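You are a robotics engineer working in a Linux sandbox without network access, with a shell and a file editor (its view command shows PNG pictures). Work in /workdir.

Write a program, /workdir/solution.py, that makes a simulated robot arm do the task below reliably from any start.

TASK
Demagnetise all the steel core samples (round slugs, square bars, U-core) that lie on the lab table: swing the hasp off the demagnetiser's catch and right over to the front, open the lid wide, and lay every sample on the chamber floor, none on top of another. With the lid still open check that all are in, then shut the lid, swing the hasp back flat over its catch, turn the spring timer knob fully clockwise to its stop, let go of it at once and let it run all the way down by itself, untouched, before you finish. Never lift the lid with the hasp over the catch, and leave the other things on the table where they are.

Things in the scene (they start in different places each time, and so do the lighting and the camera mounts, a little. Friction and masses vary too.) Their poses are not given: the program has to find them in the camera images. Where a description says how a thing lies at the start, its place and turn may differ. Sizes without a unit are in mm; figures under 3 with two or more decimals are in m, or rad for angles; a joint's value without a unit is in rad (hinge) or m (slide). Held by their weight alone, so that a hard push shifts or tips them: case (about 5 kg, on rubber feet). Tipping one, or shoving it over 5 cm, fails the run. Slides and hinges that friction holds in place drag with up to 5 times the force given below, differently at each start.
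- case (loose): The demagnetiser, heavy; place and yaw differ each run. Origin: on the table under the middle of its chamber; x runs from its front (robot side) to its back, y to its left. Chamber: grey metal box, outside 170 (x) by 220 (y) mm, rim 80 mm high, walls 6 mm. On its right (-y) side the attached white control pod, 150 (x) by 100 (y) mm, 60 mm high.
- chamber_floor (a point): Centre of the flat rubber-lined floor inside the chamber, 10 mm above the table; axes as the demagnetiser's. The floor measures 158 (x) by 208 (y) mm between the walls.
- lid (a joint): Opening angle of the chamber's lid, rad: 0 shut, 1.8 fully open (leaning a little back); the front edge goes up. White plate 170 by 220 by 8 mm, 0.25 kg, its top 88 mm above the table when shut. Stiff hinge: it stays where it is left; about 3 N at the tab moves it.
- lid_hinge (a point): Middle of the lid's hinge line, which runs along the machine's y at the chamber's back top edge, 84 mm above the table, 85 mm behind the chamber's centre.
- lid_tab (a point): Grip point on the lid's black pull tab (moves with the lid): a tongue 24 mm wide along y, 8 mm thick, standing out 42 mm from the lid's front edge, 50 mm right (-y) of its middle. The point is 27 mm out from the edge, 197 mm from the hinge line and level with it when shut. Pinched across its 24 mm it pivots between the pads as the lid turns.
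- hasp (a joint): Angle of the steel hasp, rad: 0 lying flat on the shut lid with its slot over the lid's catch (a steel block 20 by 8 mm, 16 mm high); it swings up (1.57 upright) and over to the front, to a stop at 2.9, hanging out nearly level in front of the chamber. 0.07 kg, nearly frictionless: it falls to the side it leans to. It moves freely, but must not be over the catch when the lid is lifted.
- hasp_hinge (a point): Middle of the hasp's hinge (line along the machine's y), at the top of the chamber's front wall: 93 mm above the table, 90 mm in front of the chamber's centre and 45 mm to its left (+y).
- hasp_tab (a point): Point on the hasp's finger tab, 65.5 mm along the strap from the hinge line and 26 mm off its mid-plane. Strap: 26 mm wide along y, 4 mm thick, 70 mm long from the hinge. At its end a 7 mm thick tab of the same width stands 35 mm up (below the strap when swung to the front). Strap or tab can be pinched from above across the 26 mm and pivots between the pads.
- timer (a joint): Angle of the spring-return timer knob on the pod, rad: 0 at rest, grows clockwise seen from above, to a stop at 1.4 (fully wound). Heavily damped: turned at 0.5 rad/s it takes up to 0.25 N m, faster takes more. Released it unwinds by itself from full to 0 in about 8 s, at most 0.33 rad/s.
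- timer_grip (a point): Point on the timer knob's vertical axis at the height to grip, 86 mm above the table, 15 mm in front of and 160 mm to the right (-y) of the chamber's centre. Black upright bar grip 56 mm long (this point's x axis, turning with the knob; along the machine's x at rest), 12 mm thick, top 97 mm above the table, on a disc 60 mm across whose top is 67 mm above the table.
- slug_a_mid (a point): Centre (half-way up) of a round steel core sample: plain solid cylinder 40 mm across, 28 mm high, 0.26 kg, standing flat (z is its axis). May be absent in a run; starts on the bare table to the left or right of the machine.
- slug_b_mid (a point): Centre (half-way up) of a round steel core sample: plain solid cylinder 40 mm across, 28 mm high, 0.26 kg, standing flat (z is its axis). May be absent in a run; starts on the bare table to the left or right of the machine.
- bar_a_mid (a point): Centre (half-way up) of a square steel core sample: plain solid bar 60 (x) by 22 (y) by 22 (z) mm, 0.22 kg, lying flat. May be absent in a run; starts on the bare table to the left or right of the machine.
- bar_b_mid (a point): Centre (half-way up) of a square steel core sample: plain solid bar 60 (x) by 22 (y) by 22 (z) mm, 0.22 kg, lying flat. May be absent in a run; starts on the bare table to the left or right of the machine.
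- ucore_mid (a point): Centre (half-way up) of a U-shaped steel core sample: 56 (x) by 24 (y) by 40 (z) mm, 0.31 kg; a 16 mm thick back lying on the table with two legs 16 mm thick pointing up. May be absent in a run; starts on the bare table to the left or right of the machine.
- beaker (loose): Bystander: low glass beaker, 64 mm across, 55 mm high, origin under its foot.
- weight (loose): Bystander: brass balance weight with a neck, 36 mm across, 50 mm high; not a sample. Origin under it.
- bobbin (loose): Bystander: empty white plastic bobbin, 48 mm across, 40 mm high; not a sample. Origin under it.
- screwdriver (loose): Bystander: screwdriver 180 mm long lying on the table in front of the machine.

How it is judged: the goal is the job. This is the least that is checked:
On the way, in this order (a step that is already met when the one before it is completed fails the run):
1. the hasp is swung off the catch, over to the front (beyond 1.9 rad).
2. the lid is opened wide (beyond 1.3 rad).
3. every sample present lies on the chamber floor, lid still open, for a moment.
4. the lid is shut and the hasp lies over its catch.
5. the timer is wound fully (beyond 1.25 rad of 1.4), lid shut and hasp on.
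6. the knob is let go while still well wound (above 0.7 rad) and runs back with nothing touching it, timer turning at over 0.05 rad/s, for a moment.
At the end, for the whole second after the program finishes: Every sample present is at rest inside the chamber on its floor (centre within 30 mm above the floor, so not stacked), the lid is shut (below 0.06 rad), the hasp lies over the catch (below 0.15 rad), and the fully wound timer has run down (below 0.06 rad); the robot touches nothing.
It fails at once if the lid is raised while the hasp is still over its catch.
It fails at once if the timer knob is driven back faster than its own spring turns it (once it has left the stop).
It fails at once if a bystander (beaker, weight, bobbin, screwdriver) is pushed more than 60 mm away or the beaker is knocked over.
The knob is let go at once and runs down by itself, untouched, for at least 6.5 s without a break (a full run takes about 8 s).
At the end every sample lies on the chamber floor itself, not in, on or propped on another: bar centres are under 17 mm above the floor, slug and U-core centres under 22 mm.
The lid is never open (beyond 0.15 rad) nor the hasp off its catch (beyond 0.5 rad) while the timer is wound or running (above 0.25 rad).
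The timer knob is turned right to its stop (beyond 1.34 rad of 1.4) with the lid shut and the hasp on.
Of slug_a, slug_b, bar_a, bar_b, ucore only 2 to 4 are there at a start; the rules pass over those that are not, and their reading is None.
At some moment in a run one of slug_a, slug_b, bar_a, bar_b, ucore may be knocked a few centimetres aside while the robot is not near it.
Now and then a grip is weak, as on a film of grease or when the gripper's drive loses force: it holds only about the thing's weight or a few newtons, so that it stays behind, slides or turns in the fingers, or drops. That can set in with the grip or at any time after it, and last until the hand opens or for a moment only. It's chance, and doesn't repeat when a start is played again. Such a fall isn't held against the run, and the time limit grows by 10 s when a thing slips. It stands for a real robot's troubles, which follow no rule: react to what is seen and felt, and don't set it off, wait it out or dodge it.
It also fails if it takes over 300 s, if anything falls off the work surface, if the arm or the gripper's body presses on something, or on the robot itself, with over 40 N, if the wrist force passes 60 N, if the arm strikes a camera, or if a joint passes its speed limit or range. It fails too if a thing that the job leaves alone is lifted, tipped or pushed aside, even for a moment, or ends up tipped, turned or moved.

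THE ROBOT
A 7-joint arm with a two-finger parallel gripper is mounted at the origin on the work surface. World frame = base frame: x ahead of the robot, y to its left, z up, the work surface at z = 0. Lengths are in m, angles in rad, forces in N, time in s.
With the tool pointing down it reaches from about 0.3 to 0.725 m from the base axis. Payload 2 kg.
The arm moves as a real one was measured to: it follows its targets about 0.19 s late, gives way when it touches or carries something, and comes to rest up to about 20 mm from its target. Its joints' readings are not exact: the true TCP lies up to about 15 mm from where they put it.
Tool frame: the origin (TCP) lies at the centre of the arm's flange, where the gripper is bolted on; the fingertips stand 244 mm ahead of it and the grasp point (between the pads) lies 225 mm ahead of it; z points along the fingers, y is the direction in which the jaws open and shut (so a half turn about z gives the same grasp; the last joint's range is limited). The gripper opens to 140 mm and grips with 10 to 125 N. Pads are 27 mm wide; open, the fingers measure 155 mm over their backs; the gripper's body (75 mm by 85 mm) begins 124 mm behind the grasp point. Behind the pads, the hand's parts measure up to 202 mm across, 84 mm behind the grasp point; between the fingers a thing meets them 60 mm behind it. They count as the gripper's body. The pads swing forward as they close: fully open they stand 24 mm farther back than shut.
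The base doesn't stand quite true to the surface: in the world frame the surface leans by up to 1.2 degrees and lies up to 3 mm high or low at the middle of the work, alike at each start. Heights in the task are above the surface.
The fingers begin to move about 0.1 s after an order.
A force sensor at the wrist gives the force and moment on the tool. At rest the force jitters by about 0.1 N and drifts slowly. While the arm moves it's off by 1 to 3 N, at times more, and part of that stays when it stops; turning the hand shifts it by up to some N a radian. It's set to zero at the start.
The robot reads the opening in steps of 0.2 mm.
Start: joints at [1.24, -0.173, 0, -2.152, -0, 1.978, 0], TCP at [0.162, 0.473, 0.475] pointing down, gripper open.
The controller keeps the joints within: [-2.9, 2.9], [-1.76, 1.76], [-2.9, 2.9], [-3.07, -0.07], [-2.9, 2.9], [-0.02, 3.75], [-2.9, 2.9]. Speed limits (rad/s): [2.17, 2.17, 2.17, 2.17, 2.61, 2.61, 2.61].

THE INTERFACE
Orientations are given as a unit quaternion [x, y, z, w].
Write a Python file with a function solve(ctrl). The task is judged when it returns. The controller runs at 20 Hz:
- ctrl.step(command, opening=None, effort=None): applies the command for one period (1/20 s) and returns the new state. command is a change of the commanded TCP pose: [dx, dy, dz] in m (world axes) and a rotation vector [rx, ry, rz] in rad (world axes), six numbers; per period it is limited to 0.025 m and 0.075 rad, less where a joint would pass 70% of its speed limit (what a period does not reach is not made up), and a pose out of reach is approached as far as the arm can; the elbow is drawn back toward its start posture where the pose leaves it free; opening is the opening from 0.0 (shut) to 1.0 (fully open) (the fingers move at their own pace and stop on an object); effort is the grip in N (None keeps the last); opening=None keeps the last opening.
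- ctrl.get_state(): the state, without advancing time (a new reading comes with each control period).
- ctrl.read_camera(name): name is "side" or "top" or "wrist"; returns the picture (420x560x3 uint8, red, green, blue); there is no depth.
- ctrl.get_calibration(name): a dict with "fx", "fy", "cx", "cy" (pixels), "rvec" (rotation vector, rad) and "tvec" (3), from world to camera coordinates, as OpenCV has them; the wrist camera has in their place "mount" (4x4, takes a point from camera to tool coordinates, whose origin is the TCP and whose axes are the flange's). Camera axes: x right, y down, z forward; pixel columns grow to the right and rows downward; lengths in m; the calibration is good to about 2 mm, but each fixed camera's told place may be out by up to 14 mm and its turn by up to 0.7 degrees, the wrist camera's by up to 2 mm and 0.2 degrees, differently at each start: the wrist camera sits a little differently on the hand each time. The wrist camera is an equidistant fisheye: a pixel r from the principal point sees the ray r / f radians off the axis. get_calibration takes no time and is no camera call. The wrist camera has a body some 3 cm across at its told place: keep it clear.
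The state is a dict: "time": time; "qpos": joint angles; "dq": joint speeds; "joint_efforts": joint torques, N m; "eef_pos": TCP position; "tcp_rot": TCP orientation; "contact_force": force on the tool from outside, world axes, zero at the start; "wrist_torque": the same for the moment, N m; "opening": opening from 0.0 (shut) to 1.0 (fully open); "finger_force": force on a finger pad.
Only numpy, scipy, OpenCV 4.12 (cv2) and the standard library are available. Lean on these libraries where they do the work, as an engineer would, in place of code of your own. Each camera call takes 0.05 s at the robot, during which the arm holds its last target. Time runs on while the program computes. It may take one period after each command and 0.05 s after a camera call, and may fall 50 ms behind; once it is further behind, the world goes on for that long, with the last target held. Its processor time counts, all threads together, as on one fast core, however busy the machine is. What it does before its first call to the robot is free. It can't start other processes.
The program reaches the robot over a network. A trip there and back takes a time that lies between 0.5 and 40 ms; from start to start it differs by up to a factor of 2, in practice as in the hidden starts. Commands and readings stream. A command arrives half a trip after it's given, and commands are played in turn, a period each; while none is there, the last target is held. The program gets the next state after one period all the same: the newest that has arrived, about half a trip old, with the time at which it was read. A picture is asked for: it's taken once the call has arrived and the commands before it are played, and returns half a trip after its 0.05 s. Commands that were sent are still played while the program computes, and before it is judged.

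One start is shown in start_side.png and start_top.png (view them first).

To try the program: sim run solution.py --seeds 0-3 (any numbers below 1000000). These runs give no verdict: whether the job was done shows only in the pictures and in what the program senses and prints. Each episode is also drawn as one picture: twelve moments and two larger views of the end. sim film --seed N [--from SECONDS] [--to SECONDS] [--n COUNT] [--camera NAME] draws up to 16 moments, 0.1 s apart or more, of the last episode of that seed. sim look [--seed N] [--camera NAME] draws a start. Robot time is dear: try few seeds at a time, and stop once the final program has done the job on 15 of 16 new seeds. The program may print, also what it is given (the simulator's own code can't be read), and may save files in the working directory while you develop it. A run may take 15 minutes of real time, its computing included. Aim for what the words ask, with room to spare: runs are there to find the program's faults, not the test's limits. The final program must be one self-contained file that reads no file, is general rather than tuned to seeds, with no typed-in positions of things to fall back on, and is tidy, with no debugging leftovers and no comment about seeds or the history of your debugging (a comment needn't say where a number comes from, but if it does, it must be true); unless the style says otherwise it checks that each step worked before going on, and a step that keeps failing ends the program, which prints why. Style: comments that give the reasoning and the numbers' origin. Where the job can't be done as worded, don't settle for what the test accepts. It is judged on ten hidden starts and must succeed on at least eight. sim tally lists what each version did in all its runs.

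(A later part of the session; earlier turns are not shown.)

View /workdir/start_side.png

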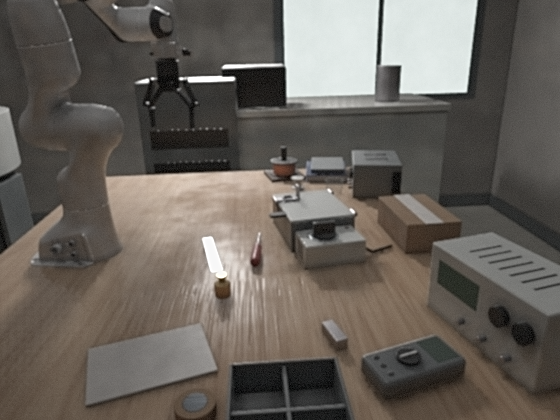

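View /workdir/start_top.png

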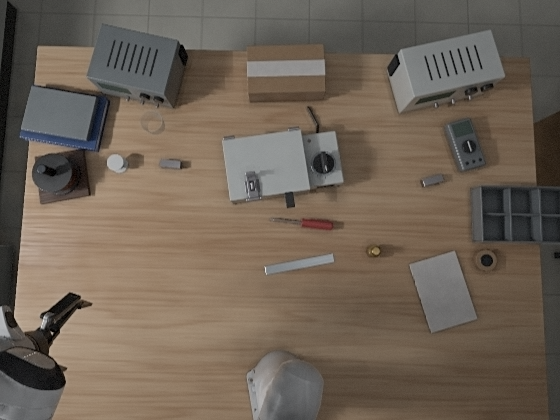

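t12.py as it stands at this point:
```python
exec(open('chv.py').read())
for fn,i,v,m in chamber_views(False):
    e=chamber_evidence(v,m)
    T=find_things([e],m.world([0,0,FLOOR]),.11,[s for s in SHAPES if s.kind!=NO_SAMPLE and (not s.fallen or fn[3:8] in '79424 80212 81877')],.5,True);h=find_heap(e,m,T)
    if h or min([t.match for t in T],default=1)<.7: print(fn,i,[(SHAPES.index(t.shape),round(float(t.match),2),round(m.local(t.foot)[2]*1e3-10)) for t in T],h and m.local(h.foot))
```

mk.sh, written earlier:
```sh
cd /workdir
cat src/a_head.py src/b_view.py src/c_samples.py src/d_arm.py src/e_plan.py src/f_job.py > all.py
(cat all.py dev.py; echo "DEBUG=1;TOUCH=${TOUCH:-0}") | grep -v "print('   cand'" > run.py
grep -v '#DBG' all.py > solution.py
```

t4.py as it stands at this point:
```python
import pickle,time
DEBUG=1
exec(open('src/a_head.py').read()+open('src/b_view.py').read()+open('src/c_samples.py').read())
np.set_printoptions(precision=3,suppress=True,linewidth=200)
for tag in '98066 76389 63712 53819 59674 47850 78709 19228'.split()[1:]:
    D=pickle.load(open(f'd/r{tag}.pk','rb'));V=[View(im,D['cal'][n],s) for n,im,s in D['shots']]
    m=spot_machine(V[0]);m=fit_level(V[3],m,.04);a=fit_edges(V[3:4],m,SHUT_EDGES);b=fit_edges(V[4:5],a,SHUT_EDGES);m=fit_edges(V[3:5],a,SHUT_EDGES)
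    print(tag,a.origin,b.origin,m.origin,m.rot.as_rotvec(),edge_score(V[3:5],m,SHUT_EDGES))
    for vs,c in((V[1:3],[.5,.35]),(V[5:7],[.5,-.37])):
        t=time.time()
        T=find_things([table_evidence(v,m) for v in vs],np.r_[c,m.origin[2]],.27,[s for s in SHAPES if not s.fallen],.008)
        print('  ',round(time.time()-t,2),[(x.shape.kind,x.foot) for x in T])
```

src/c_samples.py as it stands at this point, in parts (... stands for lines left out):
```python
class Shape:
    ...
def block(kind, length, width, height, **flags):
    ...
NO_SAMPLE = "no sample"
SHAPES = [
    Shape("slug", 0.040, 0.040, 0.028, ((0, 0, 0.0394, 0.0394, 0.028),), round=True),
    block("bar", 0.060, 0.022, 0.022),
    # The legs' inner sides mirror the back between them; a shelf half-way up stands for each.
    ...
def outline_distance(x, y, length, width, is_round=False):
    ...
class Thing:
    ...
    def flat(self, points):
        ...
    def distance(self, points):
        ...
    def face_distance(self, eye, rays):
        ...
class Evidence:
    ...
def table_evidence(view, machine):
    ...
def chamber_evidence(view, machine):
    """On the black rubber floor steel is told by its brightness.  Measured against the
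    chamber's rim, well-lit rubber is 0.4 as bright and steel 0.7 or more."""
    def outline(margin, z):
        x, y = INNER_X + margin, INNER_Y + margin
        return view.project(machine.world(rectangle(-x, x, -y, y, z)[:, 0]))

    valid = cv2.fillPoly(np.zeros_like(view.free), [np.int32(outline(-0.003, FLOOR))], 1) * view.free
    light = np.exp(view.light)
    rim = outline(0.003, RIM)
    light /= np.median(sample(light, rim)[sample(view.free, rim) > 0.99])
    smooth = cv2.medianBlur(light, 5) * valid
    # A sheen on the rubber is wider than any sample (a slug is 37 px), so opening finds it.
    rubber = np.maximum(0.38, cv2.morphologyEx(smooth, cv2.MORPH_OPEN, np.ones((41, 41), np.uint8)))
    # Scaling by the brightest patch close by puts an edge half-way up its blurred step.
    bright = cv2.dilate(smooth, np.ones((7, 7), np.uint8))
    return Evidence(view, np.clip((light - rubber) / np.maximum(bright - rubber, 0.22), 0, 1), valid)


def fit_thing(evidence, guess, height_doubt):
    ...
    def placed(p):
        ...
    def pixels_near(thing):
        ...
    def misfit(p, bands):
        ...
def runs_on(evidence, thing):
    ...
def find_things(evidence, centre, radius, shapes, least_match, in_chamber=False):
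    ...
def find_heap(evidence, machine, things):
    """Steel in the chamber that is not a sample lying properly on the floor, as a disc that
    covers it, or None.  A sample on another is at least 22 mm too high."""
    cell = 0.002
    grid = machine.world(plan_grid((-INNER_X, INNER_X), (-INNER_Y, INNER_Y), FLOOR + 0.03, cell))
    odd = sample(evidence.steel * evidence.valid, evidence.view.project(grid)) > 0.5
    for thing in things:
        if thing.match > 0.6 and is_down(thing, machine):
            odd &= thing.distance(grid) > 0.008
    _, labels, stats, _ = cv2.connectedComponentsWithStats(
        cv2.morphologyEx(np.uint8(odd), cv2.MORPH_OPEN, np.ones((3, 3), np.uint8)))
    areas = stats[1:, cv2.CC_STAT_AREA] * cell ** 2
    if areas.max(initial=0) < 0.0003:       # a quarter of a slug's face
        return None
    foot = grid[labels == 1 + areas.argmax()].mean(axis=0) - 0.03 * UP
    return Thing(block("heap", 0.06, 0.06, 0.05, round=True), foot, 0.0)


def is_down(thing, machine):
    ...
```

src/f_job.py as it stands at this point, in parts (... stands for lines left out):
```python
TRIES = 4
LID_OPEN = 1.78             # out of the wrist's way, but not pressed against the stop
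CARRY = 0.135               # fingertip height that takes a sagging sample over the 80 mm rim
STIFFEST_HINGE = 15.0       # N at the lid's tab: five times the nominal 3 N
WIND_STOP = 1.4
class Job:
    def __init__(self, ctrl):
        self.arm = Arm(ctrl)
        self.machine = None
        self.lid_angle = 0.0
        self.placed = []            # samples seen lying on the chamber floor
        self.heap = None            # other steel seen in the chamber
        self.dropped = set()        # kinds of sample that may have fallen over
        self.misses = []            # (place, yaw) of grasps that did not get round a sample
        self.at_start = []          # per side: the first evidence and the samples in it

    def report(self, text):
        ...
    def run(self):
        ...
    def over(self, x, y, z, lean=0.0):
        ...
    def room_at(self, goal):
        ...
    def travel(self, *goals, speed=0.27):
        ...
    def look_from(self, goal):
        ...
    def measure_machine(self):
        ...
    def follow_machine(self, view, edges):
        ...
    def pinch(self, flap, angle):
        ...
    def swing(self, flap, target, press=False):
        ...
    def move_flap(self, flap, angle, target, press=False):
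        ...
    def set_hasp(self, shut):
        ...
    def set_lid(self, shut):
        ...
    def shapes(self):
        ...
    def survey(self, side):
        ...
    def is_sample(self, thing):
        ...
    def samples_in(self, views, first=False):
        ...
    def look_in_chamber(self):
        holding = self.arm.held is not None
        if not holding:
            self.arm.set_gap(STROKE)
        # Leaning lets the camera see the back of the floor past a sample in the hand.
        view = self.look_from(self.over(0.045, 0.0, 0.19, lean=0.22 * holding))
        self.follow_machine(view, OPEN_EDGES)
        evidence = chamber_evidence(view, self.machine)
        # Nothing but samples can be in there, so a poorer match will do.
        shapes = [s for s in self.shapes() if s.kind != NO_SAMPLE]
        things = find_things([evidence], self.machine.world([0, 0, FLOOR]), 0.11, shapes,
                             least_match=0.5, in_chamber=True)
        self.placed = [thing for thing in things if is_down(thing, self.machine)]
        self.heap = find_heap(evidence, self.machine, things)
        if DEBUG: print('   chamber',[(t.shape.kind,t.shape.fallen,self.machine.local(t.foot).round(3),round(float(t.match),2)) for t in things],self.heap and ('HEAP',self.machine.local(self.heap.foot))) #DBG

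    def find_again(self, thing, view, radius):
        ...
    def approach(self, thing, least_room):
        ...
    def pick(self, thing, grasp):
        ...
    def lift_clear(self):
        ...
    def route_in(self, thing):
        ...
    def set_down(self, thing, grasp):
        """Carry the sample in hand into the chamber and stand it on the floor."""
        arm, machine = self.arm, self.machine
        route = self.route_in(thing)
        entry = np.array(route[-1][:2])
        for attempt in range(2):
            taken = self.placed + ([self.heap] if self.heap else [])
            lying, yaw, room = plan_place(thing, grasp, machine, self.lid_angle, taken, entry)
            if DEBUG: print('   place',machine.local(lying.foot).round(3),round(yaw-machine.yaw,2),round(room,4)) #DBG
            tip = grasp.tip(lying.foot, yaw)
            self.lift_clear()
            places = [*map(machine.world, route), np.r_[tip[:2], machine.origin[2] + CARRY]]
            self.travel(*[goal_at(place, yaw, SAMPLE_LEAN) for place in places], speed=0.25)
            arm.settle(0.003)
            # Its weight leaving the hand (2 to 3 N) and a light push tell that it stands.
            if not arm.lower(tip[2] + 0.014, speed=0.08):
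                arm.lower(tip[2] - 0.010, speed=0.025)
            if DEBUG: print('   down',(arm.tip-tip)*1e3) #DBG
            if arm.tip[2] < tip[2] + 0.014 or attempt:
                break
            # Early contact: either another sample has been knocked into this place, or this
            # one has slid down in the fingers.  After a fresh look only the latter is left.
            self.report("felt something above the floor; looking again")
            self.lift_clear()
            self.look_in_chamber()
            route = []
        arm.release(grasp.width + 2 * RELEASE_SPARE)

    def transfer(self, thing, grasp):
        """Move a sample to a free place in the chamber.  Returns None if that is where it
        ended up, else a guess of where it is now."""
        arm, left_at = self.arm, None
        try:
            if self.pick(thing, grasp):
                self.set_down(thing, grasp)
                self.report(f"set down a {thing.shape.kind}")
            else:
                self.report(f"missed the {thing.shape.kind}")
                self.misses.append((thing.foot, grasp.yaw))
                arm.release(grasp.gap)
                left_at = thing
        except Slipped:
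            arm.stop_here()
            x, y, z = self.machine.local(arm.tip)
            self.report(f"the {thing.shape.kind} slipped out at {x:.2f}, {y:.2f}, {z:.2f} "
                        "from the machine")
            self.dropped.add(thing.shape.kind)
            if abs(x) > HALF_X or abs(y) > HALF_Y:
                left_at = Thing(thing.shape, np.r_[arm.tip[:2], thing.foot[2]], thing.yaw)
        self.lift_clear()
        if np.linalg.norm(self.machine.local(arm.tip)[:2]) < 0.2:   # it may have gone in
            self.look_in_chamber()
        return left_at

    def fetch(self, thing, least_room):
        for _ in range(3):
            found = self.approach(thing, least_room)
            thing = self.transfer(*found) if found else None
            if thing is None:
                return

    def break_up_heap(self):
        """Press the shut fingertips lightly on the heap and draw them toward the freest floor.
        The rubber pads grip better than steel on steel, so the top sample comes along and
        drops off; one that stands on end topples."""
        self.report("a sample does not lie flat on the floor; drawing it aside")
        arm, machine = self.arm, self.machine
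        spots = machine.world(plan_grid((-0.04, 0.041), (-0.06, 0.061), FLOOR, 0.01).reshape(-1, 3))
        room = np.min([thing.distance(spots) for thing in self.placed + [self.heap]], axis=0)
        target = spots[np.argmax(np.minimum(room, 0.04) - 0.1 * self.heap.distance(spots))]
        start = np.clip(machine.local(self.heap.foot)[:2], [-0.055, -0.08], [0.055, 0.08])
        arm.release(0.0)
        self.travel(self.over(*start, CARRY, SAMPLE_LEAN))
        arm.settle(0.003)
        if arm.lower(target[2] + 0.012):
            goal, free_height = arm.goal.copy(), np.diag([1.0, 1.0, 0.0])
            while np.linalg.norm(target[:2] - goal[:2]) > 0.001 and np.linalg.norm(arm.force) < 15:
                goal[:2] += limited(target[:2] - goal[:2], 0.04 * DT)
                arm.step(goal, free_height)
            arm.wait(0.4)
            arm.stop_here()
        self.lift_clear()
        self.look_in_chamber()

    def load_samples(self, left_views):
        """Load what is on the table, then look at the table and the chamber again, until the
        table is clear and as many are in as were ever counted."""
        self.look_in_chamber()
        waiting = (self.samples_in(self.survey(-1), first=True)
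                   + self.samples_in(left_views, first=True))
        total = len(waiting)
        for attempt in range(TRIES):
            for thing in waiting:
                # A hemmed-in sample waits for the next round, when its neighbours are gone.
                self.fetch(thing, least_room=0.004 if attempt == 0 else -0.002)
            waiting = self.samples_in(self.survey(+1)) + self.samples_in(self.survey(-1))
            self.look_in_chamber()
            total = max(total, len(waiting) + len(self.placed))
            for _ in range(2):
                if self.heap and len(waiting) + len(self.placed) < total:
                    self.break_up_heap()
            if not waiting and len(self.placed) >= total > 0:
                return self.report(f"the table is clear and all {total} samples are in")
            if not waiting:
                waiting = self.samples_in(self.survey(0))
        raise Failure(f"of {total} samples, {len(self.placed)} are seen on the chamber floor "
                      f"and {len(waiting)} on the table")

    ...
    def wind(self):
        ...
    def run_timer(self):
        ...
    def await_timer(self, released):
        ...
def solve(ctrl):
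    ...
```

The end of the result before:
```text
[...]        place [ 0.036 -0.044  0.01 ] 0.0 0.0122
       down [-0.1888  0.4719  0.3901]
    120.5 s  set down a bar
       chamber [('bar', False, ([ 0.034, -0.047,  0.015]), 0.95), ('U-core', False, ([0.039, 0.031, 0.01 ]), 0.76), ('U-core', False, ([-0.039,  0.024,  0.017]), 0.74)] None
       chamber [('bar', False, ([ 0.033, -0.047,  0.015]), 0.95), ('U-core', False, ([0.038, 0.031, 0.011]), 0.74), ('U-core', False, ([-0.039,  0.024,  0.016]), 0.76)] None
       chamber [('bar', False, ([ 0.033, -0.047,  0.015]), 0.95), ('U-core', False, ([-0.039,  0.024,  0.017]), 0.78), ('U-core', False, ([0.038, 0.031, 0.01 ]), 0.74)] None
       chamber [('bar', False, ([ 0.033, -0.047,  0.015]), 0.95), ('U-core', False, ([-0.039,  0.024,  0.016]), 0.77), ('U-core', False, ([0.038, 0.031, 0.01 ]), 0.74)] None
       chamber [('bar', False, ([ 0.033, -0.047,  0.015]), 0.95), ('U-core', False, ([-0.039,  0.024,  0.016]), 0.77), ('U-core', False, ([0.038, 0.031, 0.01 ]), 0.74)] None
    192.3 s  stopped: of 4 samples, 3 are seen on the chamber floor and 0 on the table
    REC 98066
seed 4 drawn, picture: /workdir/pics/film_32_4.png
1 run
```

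```bash
cd /workdir; python3 - <<'E'
def sub(s,a,b):
    assert a in s,a
    return s.replace(a,b)
s=open('src/c_samples.py').read()
s=sub(s,"np.maximum(bright - rubber, 0.22)","np.maximum(bright - rubber, 0.26)")
s=sub(s,"evidence.view.project(grid)) > 0.5\n    for thing","evidence.view.project(grid)) > 0.65\n    for thing")
open('src/c_samples.py','w').write(s)
s=open('src/f_job.py').read()
s=sub(s,"        self.heap = None            # other steel seen in the chamber\n","        self.heap = None            # other steel seen in the chamber\n        self.loaded = 0             # samples known to have gone in\n        self.mishap = None          # where a sample last left the hand above the chamber floor\n")
s=sub(s,"        self.heap = find_heap(evidence, self.machine, things)\n","        self.heap = find_heap(evidence, self.machine, things)\n        self.loaded = max(self.loaded, len(self.placed))\n")
s=sub(s,"            taken = self.placed + ([self.heap] if self.heap else [])\n","""            # Unexplained brightness is only a sheen unless a sample is unaccounted for.
            taken = self.placed + ([self.heap] if self.heap and len(self.placed) < self.loaded else [])
""")
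s=sub(s,'''            if arm.tip[2] < tip[2] + 0.014 or attempt:
                break
''','''            if arm.tip[2] < tip[2] + 0.014:
                break
            if attempt:
                self.mishap = arm.tip
                break
''')
s=sub(s,"        arm.release(grasp.width + 2 * RELEASE_SPARE)\n","        arm.release(grasp.width + 2 * RELEASE_SPARE)\n        self.loaded += 1\n")
s=sub(s,'''thing.foot[2]], thing.yaw)
''','''thing.foot[2]], thing.yaw)
            else:
                self.mishap = arm.tip
''')
s=sub(s,'''    def break_up_heap(self):
        """Press the shut fingertips lightly on the heap''','''    def suspect(self):
        """Where a missing sample may lie on another: a heap, or else whatever is seen where
        one was lost, for a bar across a slug looks much like a U-core.  None if neither."""
        if self.heap is None and self.mishap is not None:
            return min(self.placed, key=lambda thing: thing.distance(self.mishap), default=None)
        return self.heap

    def break_up(self, heap):
        """Press the shut fingertips lightly on a heap''')
s=sub(s,'''"a sample does not lie flat on the floor; drawing it aside")
''','''"a sample may not be lying flat on the floor; drawing it aside")
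        self.dropped = {shape.kind for shape in SHAPES}
''')
s=sub(s,"self.placed + [self.heap]], axis=0)","self.placed + [heap]], axis=0)")
s=sub(s,"0.1 * self.heap.distance(spots)","0.1 * heap.distance(spots)")
s=sub(s,"start = np.clip(machine.local(self.heap.foot)","start = np.clip(machine.local(heap.foot)")
a=s.index("            total = max(total, len(waiting)"); b=s.index("        raise Failure(f\"of {total}")
s=s[:a]+'''            total = max(total, len(waiting) + self.loaded)
            if not waiting and self.loaded < total:     # one is lost: did it fall in front?
                waiting = self.samples_in(self.survey(0))
            for _ in range(2):
                if len(waiting) + len(self.placed) < total and self.suspect():
                    self.break_up(self.suspect())
            if not waiting and len(self.placed) >= total > 0:
                return self.report(f"the table is clear and all {total} samples are in")
'''+s[b:]
open('src/f_job.py','w').write(s)
E
bash mk.sh; python3 t12.py;  (cat run.py; sed -n '/^_pp=plan_place/,$p' runi.py) > runi2.py; sim run runi2.py --seeds 4,11 > o.txt; grep -v "^       *[-0-9]\.[0-9]* [-0-9]\.\|   knob [-0]\|table\b.*False\|grasp" o.txt | sed 's/np.float64//g;s/array//g'
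```

```text
d/r73617.pk 14 [(2, 0.68, 6)] None
d/r73617.pk 17 [(1, 0.88, 4), (2, 0.66, 5)] None
d/r73617.pk 20 [(0, 0.96, 4), (1, 0.86, 4), (2, 0.66, 6)] None
d/r73617.pk 23 [(0, 0.96, 4), (1, 0.95, 3), (1, 0.89, 3), (2, 0.69, 6)] None
d/r73617.pk 28 [(0, 0.96, 4), (1, 0.95, 3), (1, 0.87, 3), (2, 0.68, 6)] None
seed 4: ran (204.12 s, 5.34 s of it while the program computed)
  peaks (forces smoothed over 0.04 s; joint_speed as a share of its limit): {'wrist_N': 13.59, 'joint_speed': 0.56}
  printed:
      7.8 s  machine at [0.585 0.131 0.006], yaw -0.17
       hasp 0.07283629722965573 0.6490005937594812 ((2.625), (0.7005835968313865))
     18.4 s  hasp is off, at the front
       lid True 1.71
     30.2 s  lid is at 1.71 rad
       chamber [] None
       place [0.048 0.036 0.01 ] 0.0 0.0111
       down [-0.4587  0.6641  1.5731]
     54.9 s  set down a slug
       chamber [('slug', False, ([0.048, 0.032, 0.014]), 0.97)] None
       touched in pick 1.3800219021546651
      FORCED onto slug
       place [0.038 0.03  0.008] 0.0 0.0117
       down [-0.1177  0.6567 31.1819]
     74.0 s  felt something above the floor; looking again
       SHIFT [0.0012 0.0026 0.    ]
       chamber [('slug', False, ([0.048, 0.032, 0.012]), 0.96)] None
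       place [-0.044  0.028  0.01 ] 0.0 0.0117
       down [ 0.1121 -0.1376  2.9307]
     82.1 s  set down a U-core
       SHIFT [-0.0015 -0.0022  0.    ]
       chamber [('slug', False, ([0.048, 0.032, 0.014]), 0.97), ('U-core', False, ([-0.042,  0.023,  0.016]), 0.72)] None
      FORCED onto slug
       place [0.038 0.03  0.01 ] 0.0 0.0122
       down [ 2.2726 -0.1502 30.289 ]
     96.3 s  felt something above the floor; looking again
       SHIFT [0.0014 0.0024 0.    ]
       chamber [('U-core', False, ([-0.043,  0.023,  0.017]), 0.73), ('slug', False, ([0.048, 0.032, 0.012]), 0.96)] None
      FORCED onto slug
       place [0.039 0.033 0.01 ] 0.0 0.0122
       down [-0.0502 -0.9311 30.1678]
    103.7 s  set down a bar
       SHIFT [-0.001  -0.0025  0.    ]
       chamber [('U-core', False, ([0.039, 0.031, 0.009]), 0.74), ('U-core', False, ([-0.042,  0.023,  0.017]), 0.71)] None
       place [ 0.036 -0.044  0.01 ] 0.0 0.0122
       down [-0.1132  0.4411  0.5905]
    120.0 s  set down a bar
       chamber [('bar', False, ([ 0.034, -0.047,  0.015]), 0.95), ('U-core', False, ([0.039, 0.031, 0.01 ]), 0.76), ('U-core', False, ([-0.042,  0.023,  0.017]), 0.73)] None
       chamber [('bar', False, ([ 0.034, -0.047,  0.015]), 0.95), ('U-core', False, ([0.039, 0.031, 0.01 ]), 0.74), ('U-core', False, ([-0.042,  0.023,  0.017]), 0.73)] None
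    136.2 s  a sample may not be lying flat on the floor; drawing it aside
       chamber [('bar', False, ([ 0.034, -0.047,  0.015]), 0.96), ('slug', False, ([0.048, 0.032, 0.015]), 0.78), ('U-core', False, ([-0.042,  0.023,  0.017]), 0.69)] None
    146.8 s  a sample may not be lying flat on the floor; drawing it aside
       chamber [('bar', False, ([ 0.034, -0.047,  0.015]), 0.95), ('slug', False, ([0.049, 0.033, 0.014]), 0.97), ('bar', False, ([-0.029, -0.019,  0.013]), 0.82), ('U-core', False, ([-0.041,  0.023,  0.016]), 0.62)] None
    159.0 s  the table is clear and all 4 samples are in
         -0.03 -0.02 3.5 [0.9 0.6 0. ] [-14.   4.  -9.] 20.5
         pressed -0.03515748391145335 10.579758956878182
       lid True 0.045
    173.4 s  lid is at 0.00 rad
       hasp 0.6432564744671572 0.11186701580158716 ((0.03), (0.6073042489949939))
    184.0 s  hasp is over its catch
         0.028 -0.000 0.01 9.3 [-1.3  1.8  3.9]
       knob True 1.1600000000000013 1.3083000000000027
    202.7 s  timer was wound to its stop and has run down
    REC 98066
seed 11: ran (195.38 s, 4.58 s of it while the program computed)
  peaks (forces smoothed over 0.04 s; joint_speed as a share of its limit): {'wrist_N': 17.66, 'joint_speed': 0.56}
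  printed:
      8.3 s  machine at [ 0.594 -0.086  0.005], yaw -0.19
       hasp 0.08079312148603421 0.6247723773845191 ((2.5949999999999998), (0.6961128457078656))
     18.2 s  hasp is off, at the front
       lid True 1.71
     30.5 s  lid is at 1.71 rad
       chamber [] None
       place [0.048 0.028 0.01 ] 0.0 0.011
       down [-0.2509 -0.2003  0.1793]
     51.7 s  set down a U-core
       chamber [('U-core', False, ([0.047, 0.024, 0.015]), 0.82)] None
       place [-0.044  0.036  0.01 ] 0.0 0.0115
       down [-0.0116  0.0273  1.5068]
     70.5 s  set down a slug
       chamber [('slug', False, ([-0.044,  0.032,  0.014]), 0.98), ('U-core', False, ([0.047, 0.024, 0.014]), 0.82)] None
       place [-0.044 -0.036  0.01 ] 0.0 0.0115
       down [0.1835 0.1364 1.7145]
     89.0 s  set down a slug
       chamber [('slug', False, ([-0.044,  0.033,  0.014]), 0.98), ('slug', False, ([-0.046, -0.038,  0.016]), 0.97), ('U-core', False, ([0.047, 0.024, 0.015]), 0.82)] None
      FORCED onto slug
       place [-0.054  0.031  0.012] 0.0 0.0122
       down [-0.8544 -0.916  68.6591]
    104.9 s  felt something above the floor; looking again
       SHIFT [0.0016 0.0024 0.    ]
       chamber [('slug', False, ([-0.045,  0.032,  0.016]), 0.98), ('slug', False, ([-0.047, -0.038,  0.017]), 0.96), ('U-core', False, ([0.046, 0.024, 0.015]), 0.76)] None
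      FORCED onto slug
       place [-0.054  0.033  0.012] 0.0 0.0122
       down [-1.3805  0.0447 68.4633]
    111.6 s  set down a bar
       SHIFT [-0.0016 -0.0024  0.    ]
       chamber [('slug', False, ([-0.046, -0.038,  0.016]), 0.97), ('U-core', False, ([0.047, 0.024, 0.016]), 0.82), ('U-core', False, ([-0.045,  0.031,  0.014]), 0.76)] None
       chamber [('slug', False, ([-0.046, -0.038,  0.016]), 0.97), ('U-core', False, ([0.047, 0.024, 0.016]), 0.81), ('U-core', False, ([-0.045,  0.031,  0.015]), 0.77)] None
    126.9 s  a sample may not be lying flat on the floor; drawing it aside
       chamber [('slug', False, ([-0.046, -0.039,  0.015]), 0.94), ('bar', False, ([-0.039,  0.018,  0.024]), 0.63), ('U-core', False, ([0.047, 0.024, 0.015]), 0.82)] ('HEAP', ([-0.0539,  0.0401,  0.01  ]))
    137.5 s  a sample may not be lying flat on the floor; drawing it aside
       chamber [('slug', False, ([-0.046, -0.038,  0.016]), 0.96), ('slug', False, ([-0.045,  0.033,  0.013]), 0.86), ('bar', False, ([-0.025,  0.002,  0.013]), 0.84), ('U-core', False, ([0.047, 0.024, 0.015]), 0.82)] None
    149.3 s  the table is clear and all 4 samples are in
         -0.03 -0.02 4.8 [2.  0.3 0.1] [-10.   4. -12.] 20.7
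         pressed -0.04619987562998806 11.732559260875444
       lid True 0.045
    163.5 s  lid is at 0.00 rad
       hasp 0.7131198031231037 0.15473703736240424 ((0.0), (0.6291046883296041))
    175.1 s  hasp is over its catch
         0.027 -0.000 0.00 9.3 [-2.1  0.5  3.8]
       knob True 1.0400000000000011 1.3666000000000054
    194.0 s  timer was wound to its stop and has run down
    REC 53819
seed 4 drawn, picture: /workdir/pics/film_34_4.png
seed 11 drawn, picture: /workdir/pics/film_34_11.png
2 run
```

```bash
cd /workdir; python3 -c "
import pickle,cv2,numpy as np
W=[]
for tag,ts in (('98066',[136,146.7,158.9]),('53819',[126.8,137.4,149.2])):
  D=pickle.load(open('d/r%s.pk'%tag,'rb'));T=np.array([s['time'] for n,im,s in D['shots']])
  for t in ts:
    i=abs(T-t).argmin();W.append(cv2.resize(D['shots'][i][1][70:260,160:410,::-1],None,fx=2,fy=2))
cv2.imwrite('m.png',np.vstack([np.hstack(W[:3]),np.hstack(W[3:])]))"; cat solution.py | sed -n '/^# ------.* the job/,$p'; awk 'length>100{print FILENAME": "FNR": "length}' solution.py
```

View /workdir/m.png

```text
# ----------------------------------------------------------------------------- the job

TRIES = 4
LID_OPEN = 1.78             # out of the wrist's way, but not pressed against the stop
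CARRY = 0.135               # fingertip height that takes a sagging sample over the 80 mm rim
STIFFEST_HINGE = 15.0       # N at the lid's tab: five times the nominal 3 N
WIND_STOP = 1.4


class Job:
    def __init__(self, ctrl):
        self.arm = Arm(ctrl)
        self.machine = None
        self.lid_angle = 0.0
        self.placed = []            # samples seen lying on the chamber floor
        self.heap = None            # other steel seen in the chamber
        self.loaded = 0             # samples known to have gone in
        self.mishap = None          # where a sample last left the hand above the chamber floor
        self.dropped = set()        # kinds of sample that may have fallen over
        self.misses = []            # (place, yaw) of grasps that did not get round a sample
        self.at_start = []          # per side: the first evidence and the samples in it

    def report(self, text):
        print(f"{self.arm.time:5.1f} s  {text}")

    def run(self):
        self.machine = spot_machine(self.arm.look("top"))
        left_views = self.survey(+1)        # the arm starts on the left
        self.measure_machine()
        self.set_hasp(shut=False)
        self.set_lid(shut=False)
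        self.load_samples(left_views)
        self.set_lid(shut=True)
        self.set_hasp(shut=True)
        self.run_timer()

    # --- getting about

    def over(self, x, y, z, lean=0.0):
        """A goal given in the machine's frame, the hand square to the machine."""
        return goal_at(self.machine.world([x, y, z]), self.machine.yaw, lean)

    def room_at(self, goal):
        """The hand's distance from the machine at a goal."""
        gap = max(self.arm.gap, self.arm.opening * STROKE)
        points = self.machine.local(Pose(goal[:3], turn(goal[3])).world(hand_points(gap, goal[4])))
        return machine_clearance(points, self.lid_angle, inside=False).min()

    def travel(self, *goals, speed=0.27):
        """Move through the goals, round the front of the open lid where it is in the way."""
        path = [self.arm.goal]
        for goal in goals:
            rooms = [self.room_at(g) for g in np.linspace(path[-1], goal, 25)]
            if min(rooms) < min(0.025, rooms[0] - 0.002, rooms[-1] - 0.002):
                ends = self.machine.local([path[-1][:3], goal[:3]])
                height = max(CARRY, *ends[:, 2])
                for (x, y, _), end in zip(ends, (path[-1], goal)):
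                    path.append(np.r_[self.machine.world([min(x, -0.06), y, height]), end[3:]])
            path.append(goal)
        self.arm.move(*path[1:], speed=speed)

    def look_from(self, goal):
        self.travel(goal)
        return self.arm.look()

    # --- the machine's pose

    def measure_machine(self):
        """From over the lid the camera sees its outline and none of the walls below it."""
        for _ in range(TRIES):
            first = self.look_from(self.over(0.07, 0.04, 0.21))
            self.machine = fit_edges([first], fit_level(first, self.machine, 0.045), SHUT_EDGES)
            second = self.look_from(self.over(0.05, -0.07, 0.17))
            self.machine = fit_edges([first, second], self.machine, SHUT_EDGES, (4, 3, 2))
            if edge_score([first, second], self.machine, SHUT_EDGES) > 0.65:
                return self.report(f"machine at {self.machine.origin.round(3)}, "
                                   f"yaw {self.machine.yaw:.2f}")
        raise Failure("the wrist camera cannot make out the machine's outline")

    def follow_machine(self, view, edges):
        """Catch the little that the loose case may have shifted."""
        shifted = fit_edges([view], self.machine, edges, (4, 3, 2), slide_only=True)
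        self.machine = max(self.machine, shifted, key=lambda pose: edge_score([view], pose, edges, 0))

    # --- hasp and lid

    def pinch(self, flap, angle):
        """Take hold of a flap from above."""
        arm, tip = self.arm, flap.tip_for(self.machine, angle)
        arm.set_gap(flap.width + 0.026)
        above = goal_at(tip + 0.05 * UP, self.machine.yaw, flap.lean)
        arm.move(np.r_[above[:2], max(above[2], arm.goal[2]), above[3:]], above)
        arm.settle(0.003)
        landed = arm.lower(tip[2], speed=0.06)
        return not landed and arm.grip(flap.width, flap.effort)

    def swing(self, flap, target, press=False):
        """Lead a pinched flap along its arc; True if it got there.

        The integrator pushes along the arc, through the hinge's friction.  Across the arc
        the hand gives way, which absorbs the error in the hinge's place.  With `press` the
        target lies beyond a stop, and arriving means feeling that stop.
        """
        arm, machine = self.arm, self.machine
        start, free = flap.angle_of(machine, arm.tip), arm.force
        radius, way = np.linalg.norm(flap.pinch), np.sign(target - start)
        angle, drags = start, deque([STIFFEST_HINGE], maxlen=20)
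        for tick in range(round(20 / DT)):
            left = abs(target - angle) * radius
            # Up to 0.08 m/s, easing in over 0.5 s and out to a touch at 0.015 m/s.
            speed = min(0.08, 0.008 * (tick + 1), 0.015 + 1.2 * max(left - 0.022 * press, 0))
            angle += way * min(left, speed * DT) / radius
            tip = flap.tip_for(machine, angle)
            ahead = flap.tip_for(machine, angle + way * 0.001) - tip
            ahead /= np.linalg.norm(ahead)
            load = arm.force - free
            drag = -load @ ahead
            across = load + drag * ahead
            arm.trim += GIVE * (across - limited(across, 2.0))      # 2 N: the sensor's error
            arm.step(goal_at(tip, machine.yaw, flap.lean), np.outer(ahead, ahead))
            reached = flap.angle_of(machine, arm.tip)
            if reached > 0.15:
                drags.append(drag)
            elif press and drag > np.median(drags) + 5.0:
                arrived = True
                break
            arrived = way * (target - reached) * radius < 0.002
            if arrived or np.linalg.norm(load) > STIFFEST_HINGE + 12.0:     # something is caught
                arrived = arrived and not press
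                break
        arm.stop_here()
        arm.relax(free)
        return arrived

    def move_flap(self, flap, angle, target, press=False):
        """Pinch, swing and let go; returns whether that felt right."""
        arm = self.arm
        try:
            done = self.pinch(flap, angle) and self.swing(flap, target, press)
        except Slipped:
            self.report(f"the {flap.name} slipped out of the fingers")
            arm.stop_here()
            done = False
        arm.release(flap.width + 0.026)
        return done

    def set_hasp(self, shut):
        """The hasp falls to the side it leans to, so it is either flat or at its stop."""
        for _ in range(TRIES):
            # Let go just short of the end: it settles the rest of the way by itself.
            self.move_flap(HASP, HASP.stop if shut else 0.0, 0.08 if shut else HASP.stop - 0.1)
            self.arm.rise(self.machine.origin[2] + 0.18)
            self.arm.set_gap(STROKE)
            view = self.look_from(self.over(0.02, 0.0, 0.18))
            self.follow_machine(view, SHUT_EDGES)
            flat, front = (edge_score([view], HASP.frame(self.machine, angle), HASP.edges, 2)
                           for angle in (0.0, HASP.stop))
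            if (flat > front + 0.15) if shut else (front > flat + 0.15):
                return self.report("hasp is " + ("over its catch" if shut else "off, at the front"))
        raise Failure("the hasp will not " + ("go back on" if shut else "come off"))

    def set_lid(self, shut):
        for _ in range(TRIES):
            # Aiming 0.13 rad (26 mm) beyond shut allows for creep, so the rim is felt.
            felt = self.move_flap(LID, self.lid_angle, -0.13 if shut else LID_OPEN, shut)
            # Look from above the whole sweep of the tab, which is 0.30 m high.
            self.arm.rise(self.machine.origin[2] + 0.33)
            self.arm.set_gap(STROKE)
            self.arm.move(self.over(0.09, -0.02, 0.33, LID.lean))
            self.lid_angle = LID.seen_angle([self.arm.look()], self.machine)[0]
            if self.lid_angle < 0.13:       # from above, this little cannot be told from shut
                self.lid_angle = 0.0
            if (felt and self.lid_angle == 0) if shut else self.lid_angle > 1.64:
                return self.report(f"lid is at {self.lid_angle:.2f} rad")
        raise Failure("the lid will not " + ("shut" if shut else "open wide"))

    # --- samples

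    def shapes(self):
        return [s for s in SHAPES if not s.fallen or s.kind in self.dropped]

    def survey(self, side):
        """Two views that cover the reachable table to the left of the machine
        (+1), to its right (-1) or in front of it (0).  The wide-open hand keeps 50 mm from
        the side of the open lid."""
        if side:
            y = side * max(0.33, side * self.machine.origin[1] + 0.27)
            places = [(0.48, y + side * 0.04, 0.24), (0.62, y, 0.24)]
        else:
            places = [self.machine.world([-0.08, y, 0.24]) for y in (-0.11, 0.01)]
        places.sort(key=lambda place: np.linalg.norm(place - self.arm.goal[:3]))
        self.arm.set_gap(STROKE)
        return [self.look_from(goal_at(place, 0.0, SAMPLE_LEAN)) for place in places]

    def is_sample(self, thing):
        """Clutter can resemble a fallen sample (a corner of the multimeter does).  It gives
        itself away by having been there before anything fell."""
        if not thing.shape.fallen:
            return thing.shape.kind != NO_SAMPLE
        return not any(fit_thing(evidence, thing, 0.006).match > 0.6
                       and all(first.distance(thing.foot) > 0.015 for first in samples)
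                       for evidence, samples in self.at_start)

    def samples_in(self, views, first=False):
        """The samples on the table under these views.  True ones match by about 0.9."""
        centre = np.mean([view.pose.origin for view in views], axis=0)
        centre += [0.03, 0.0, self.machine.origin[2] - centre[2]]   # the camera looks outward
        evidence = [table_evidence(view, self.machine) for view in views]
        samples = list(filter(self.is_sample,
                              find_things(evidence, centre, 0.32, self.shapes(), 0.7)))
        if first:
            self.at_start.append((evidence, samples))
        return samples

    def look_in_chamber(self):
        holding = self.arm.held is not None
        if not holding:
            self.arm.set_gap(STROKE)
        # Leaning lets the camera see the back of the floor past a sample in the hand.
        view = self.look_from(self.over(0.045, 0.0, 0.19, lean=0.22 * holding))
        self.follow_machine(view, OPEN_EDGES)
        evidence = chamber_evidence(view, self.machine)
        # Nothing but samples can be in there, so a poorer match will do.
        shapes = [s for s in self.shapes() if s.kind != NO_SAMPLE]
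        things = find_things([evidence], self.machine.world([0, 0, FLOOR]), 0.11, shapes,
                             least_match=0.5, in_chamber=True)
        self.placed = [thing for thing in things if is_down(thing, self.machine)]
        self.heap = find_heap(evidence, self.machine, things)
        self.loaded = max(self.loaded, len(self.placed))

    def find_again(self, thing, view, radius):
        """The nearest sample of this one's kind in a new view, or None.  The table's height
        is kept: that came from two views, and one view tells it poorly."""
        evidence = [table_evidence(view, self.machine)]
        shapes = [s for s in self.shapes() if s.kind in (thing.shape.kind, NO_SAMPLE)]
        near = list(filter(self.is_sample, find_things(evidence, thing.foot, radius, shapes, 0.7)))
        if not near:
            return None
        found = min(near, key=lambda t: np.linalg.norm(t.foot - thing.foot))
        found.foot[2] = thing.foot[2]
        return fit_thing(evidence, found, height_doubt=0.0001)

    def approach(self, thing, least_room):
        """Bring the open hand over a sample: (the sample as now seen, its grasp), or None if
        it is not there or is too hemmed in."""
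        arm, square = self.arm, turn(self.machine.yaw)
        arm.set_gap(0.09)
        # First the camera goes nearly over it, to see what is next to it.
        goal = goal_at(thing.foot + square.apply([0.04, 0.0, 0.15]), self.machine.yaw)
        while self.room_at(goal) < 0.025 or np.hypot(*goal[:2]) > 0.75:
            goal[:3] += square.apply([-0.01, 0.0, 0.0])
        view = self.look_from(goal)
        thing = self.find_again(thing, view, radius=0.12)       # it may have been knocked aside
        if thing is None:
            return None
        failed_yaws = [yaw for place, yaw in self.misses if thing.distance(place) < 0]
        grasp = plan_grasp(thing, self.machine, self.lid_angle, Clutter(view, thing).distance,
                           failed_yaws)
        if grasp.clearance < least_room:
            return None
        # Then it is measured once more with the hand turned as it will grip.
        arm.set_gap(grasp.gap)
        self.travel(goal_at(grasp.tip(thing.foot, grasp.yaw) + 0.11 * UP, grasp.yaw, SAMPLE_LEAN))
        arm.settle(0.004, patience=0.8)
        closer = self.find_again(thing, arm.look(), radius=0.02)
        if closer is None:
            return None
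        if not thing.shape.round:
            grasp.yaw += wrap(closer.yaw - thing.yaw, np.pi / 2)
        return closer, grasp

    def pick(self, thing, grasp):
        """Go down on a sample and grip it; False if the fingers did not get round it."""
        arm, tip = self.arm, grasp.tip(thing.foot, grasp.yaw)
        arm.set_gap(grasp.gap)
        self.travel(goal_at(np.r_[tip[:2], arm.goal[2]], grasp.yaw, SAMPLE_LEAN))
        arm.settle(0.002, patience=1.0)
        if not TOUCH and \
           arm.lower(tip[2], speed=0.07):
            if arm.tip[2] > tip[2] + 0.010:     # not the table: a finger is on top of something
                return False
            arm.rise(arm.tip[2] + 0.003)
            arm.settle(0.002, patience=1.0)
        # 50 N on each pad is over ten times the heaviest sample's weight.
        return arm.grip(grasp.width, 50.0)

    def lift_clear(self):
        """Straight up, gently while the fingers are still next to things."""
        self.arm.rise(self.arm.goal[2] + 0.03, speed=0.08)
        self.arm.rise(self.machine.origin[2] + CARRY)

    def route_in(self, thing):
        """Waypoints (machine's frame) to the chamber; the last is where the rim is crossed."""
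        x, y, _ = self.machine.local(thing.foot)
        if y > HALF_Y and x > -0.2:     # over the left wall
            return [(-0.02, HALF_Y, CARRY)]
        # Round the pod and its knob, and in between them and the hasp.
        return [(-0.135, y, CARRY), (-0.135, -0.035, CARRY), (-HALF_X, -0.035, CARRY)]

    def set_down(self, thing, grasp):
        """Carry the sample in hand into the chamber and stand it on the floor."""
        arm, machine = self.arm, self.machine
        route = self.route_in(thing)
        entry = np.array(route[-1][:2])
        for attempt in range(2):
            # Unexplained brightness is only a sheen unless a sample is unaccounted for.
            taken = self.placed + ([self.heap] if self.heap and len(self.placed) < self.loaded else [])
            lying, yaw, room = plan_place(thing, grasp, machine, self.lid_angle, taken, entry)
            tip = grasp.tip(lying.foot, yaw)
            self.lift_clear()
            places = [*map(machine.world, route), np.r_[tip[:2], machine.origin[2] + CARRY]]
            self.travel(*[goal_at(place, yaw, SAMPLE_LEAN) for place in places], speed=0.25)
            arm.settle(0.003)
            # Its weight leaving the hand (2 to 3 N) and a light push tell that it stands.
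            if not arm.lower(tip[2] + 0.014, speed=0.08):
                arm.lower(tip[2] - 0.010, speed=0.025)
            if arm.tip[2] < tip[2] + 0.014:
                break
            if attempt:
                self.mishap = arm.tip
                break
            # Early contact: either another sample has been knocked into this place, or this
            # one has slid down in the fingers.  After a fresh look only the latter is left.
            self.report("felt something above the floor; looking again")
            self.lift_clear()
            self.look_in_chamber()
            route = []
        arm.release(grasp.width + 2 * RELEASE_SPARE)
        self.loaded += 1

    def transfer(self, thing, grasp):
        """Move a sample to a free place in the chamber.  Returns None if that is where it
        ended up, else a guess of where it is now."""
        arm, left_at = self.arm, None
        try:
            if self.pick(thing, grasp):
                self.set_down(thing, grasp)
                self.report(f"set down a {thing.shape.kind}")
            else:
                self.report(f"missed the {thing.shape.kind}")
                self.misses.append((thing.foot, grasp.yaw))
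                arm.release(grasp.gap)
                left_at = thing
        except Slipped:
            arm.stop_here()
            x, y, z = self.machine.local(arm.tip)
            self.report(f"the {thing.shape.kind} slipped out at {x:.2f}, {y:.2f}, {z:.2f} "
                        "from the machine")
            self.dropped.add(thing.shape.kind)
            if abs(x) > HALF_X or abs(y) > HALF_Y:
                left_at = Thing(thing.shape, np.r_[arm.tip[:2], thing.foot[2]], thing.yaw)
            else:
                self.mishap = arm.tip
        self.lift_clear()
        if np.linalg.norm(self.machine.local(arm.tip)[:2]) < 0.2:   # it may have gone in
            self.look_in_chamber()
        return left_at

    def fetch(self, thing, least_room):
        for _ in range(3):
            found = self.approach(thing, least_room)
            thing = self.transfer(*found) if found else None
            if thing is None:
                return

    def suspect(self):
        """Where a missing sample may lie on another: a heap, or else whatever is seen where
        one was lost, for a bar across a slug looks much like a U-core.  None if neither."""
        if self.heap is None and self.mishap is not None:
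            return min(self.placed, key=lambda thing: thing.distance(self.mishap), default=None)
        return self.heap

    def break_up(self, heap):
        """Press the shut fingertips lightly on a heap and draw them toward the freest floor.
        The rubber pads grip better than steel on steel, so the top sample comes along and
        drops off; one that stands on end topples."""
        self.report("a sample may not be lying flat on the floor; drawing it aside")
        self.dropped = {shape.kind for shape in SHAPES}
        arm, machine = self.arm, self.machine
        spots = machine.world(plan_grid((-0.04, 0.041), (-0.06, 0.061), FLOOR, 0.01).reshape(-1, 3))
        room = np.min([thing.distance(spots) for thing in self.placed + [heap]], axis=0)
        target = spots[np.argmax(np.minimum(room, 0.04) - 0.1 * heap.distance(spots))]
        start = np.clip(machine.local(heap.foot)[:2], [-0.055, -0.08], [0.055, 0.08])
        arm.release(0.0)
        self.travel(self.over(*start, CARRY, SAMPLE_LEAN))
        arm.settle(0.003)
        if arm.lower(target[2] + 0.012):
            goal, free_height = arm.goal.copy(), np.diag([1.0, 1.0, 0.0])
            while np.linalg.norm(target[:2] - goal[:2]) > 0.001 and np.linalg.norm(arm.force) < 15:
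                goal[:2] += limited(target[:2] - goal[:2], 0.04 * DT)
                arm.step(goal, free_height)
            arm.wait(0.4)
            arm.stop_here()
        self.lift_clear()
        self.look_in_chamber()

    def load_samples(self, left_views):
        """Load what is on the table, then look at the table and the chamber again, until the
        table is clear and as many are in as were ever counted."""
        self.look_in_chamber()
        waiting = (self.samples_in(self.survey(-1), first=True)
                   + self.samples_in(left_views, first=True))
        total = len(waiting)
        for attempt in range(TRIES):
            for thing in waiting:
                # A hemmed-in sample waits for the next round, when its neighbours are gone.
                self.fetch(thing, least_room=0.004 if attempt == 0 else -0.002)
            waiting = self.samples_in(self.survey(+1)) + self.samples_in(self.survey(-1))
            self.look_in_chamber()
            total = max(total, len(waiting) + self.loaded)
            if not waiting and self.loaded < total:     # one is lost: did it fall in front?
                waiting = self.samples_in(self.survey(0))
            for _ in range(2):
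                if len(waiting) + len(self.placed) < total and self.suspect():
                    self.break_up(self.suspect())
            if not waiting and len(self.placed) >= total > 0:
                return self.report(f"the table is clear and all {total} samples are in")
        raise Failure(f"of {total} samples, {len(self.placed)} are seen on the chamber floor "
                      f"and {len(waiting)} on the table")

    # --- timer

    def wind(self):
        """Turn the gripped knob clockwise; True if its stop was felt where it should be."""
        arm = self.arm
        start, goal = arm.yaw, arm.goal.copy()
        free = arm.state["wrist_torque"][2]
        for _ in range(round(8 / DT)):
            # 0.5 rad/s takes 0.25 N m at most.  Slow down so as to meet the stop softly.
            goal[3] -= DT * (0.5 if start - goal[3] < WIND_STOP - 0.1 else 0.15)
            arm.step(goal, np.zeros((3, 3)), trim_turn=False)
            turned, torque = wrap(start - arm.yaw), arm.state["wrist_torque"][2] - free
            if torque > 0.6:
                return turned > WIND_STOP - 0.06
            if turned > WIND_STOP + 0.15:
                break
        return False

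    def run_timer(self):
        arm = self.arm
        for _ in range(TRIES):
            view = self.look_from(self.over(0.05, -0.09, 0.17))
            self.follow_machine(view, SHUT_EDGES)
            yaw = self.machine.yaw
            # The fingertips go 9 mm above the disc: 21 mm of the bar lies between the pads.
            tip = self.machine.world(KNOB + 0.076 * UP)
            arm.set_gap(0.040)
            arm.move(goal_at(tip + 0.09 * UP, yaw), goal_at(tip + 0.05 * UP, yaw))
            arm.settle(0.002)
            try:
                wound = not arm.lower(tip[2], speed=0.06) and arm.grip(0.012, 60.0) and self.wind()
            except Slipped:
                wound = False
            # At 70 mm the pads are outside the circle that the 56 mm bar sweeps.
            released = arm.time
            arm.held = None
            arm.set_gap(0.070)
            while arm.gap < 0.035 and arm.time < released + 2:
                arm.wait(DT)
            arm.rise(tip[2] + 0.07)
            first = knob_angle(arm.look(), self.machine)
            # It runs back at 0.33 rad/s at most.
            wound = wound and first > WIND_STOP - 0.1 - 0.33 * (arm.time - released)
            self.await_timer(released)
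            if wound:
                return self.report("timer was wound to its stop and has run down")
            self.report("the timer did not reach its stop")
        raise Failure("the timer cannot be wound to its stop")

    def await_timer(self, released):
        """Watch from above until the knob is back at rest; a full run takes about 8 s."""
        self.travel(self.over(0.045, KNOB[1], 0.17))
        before = WIND_STOP
        while self.arm.time < released + 25:
            angle = knob_angle(self.arm.look(), self.machine)
            # The reading can be 0.1 rad out, so rest is told by the pointer standing still.
            if angle < 0.25 and angle > before - 0.01 and self.arm.time > released + 8:
                return self.arm.wait(0.5)
            before = angle
            self.arm.wait(0.8)
        raise Failure("the timer does not run down")


def solve(ctrl):
    job = Job(ctrl)
    try:
        job.run()
    except (Failure, Blocked) as error:
        job.report(f"stopped: {error}")
solution.py: 307: 101
solution.py: 492: 101
solution.py: 501: 101
solution.py: 1153: 102
solution.py: 1377: 103
```

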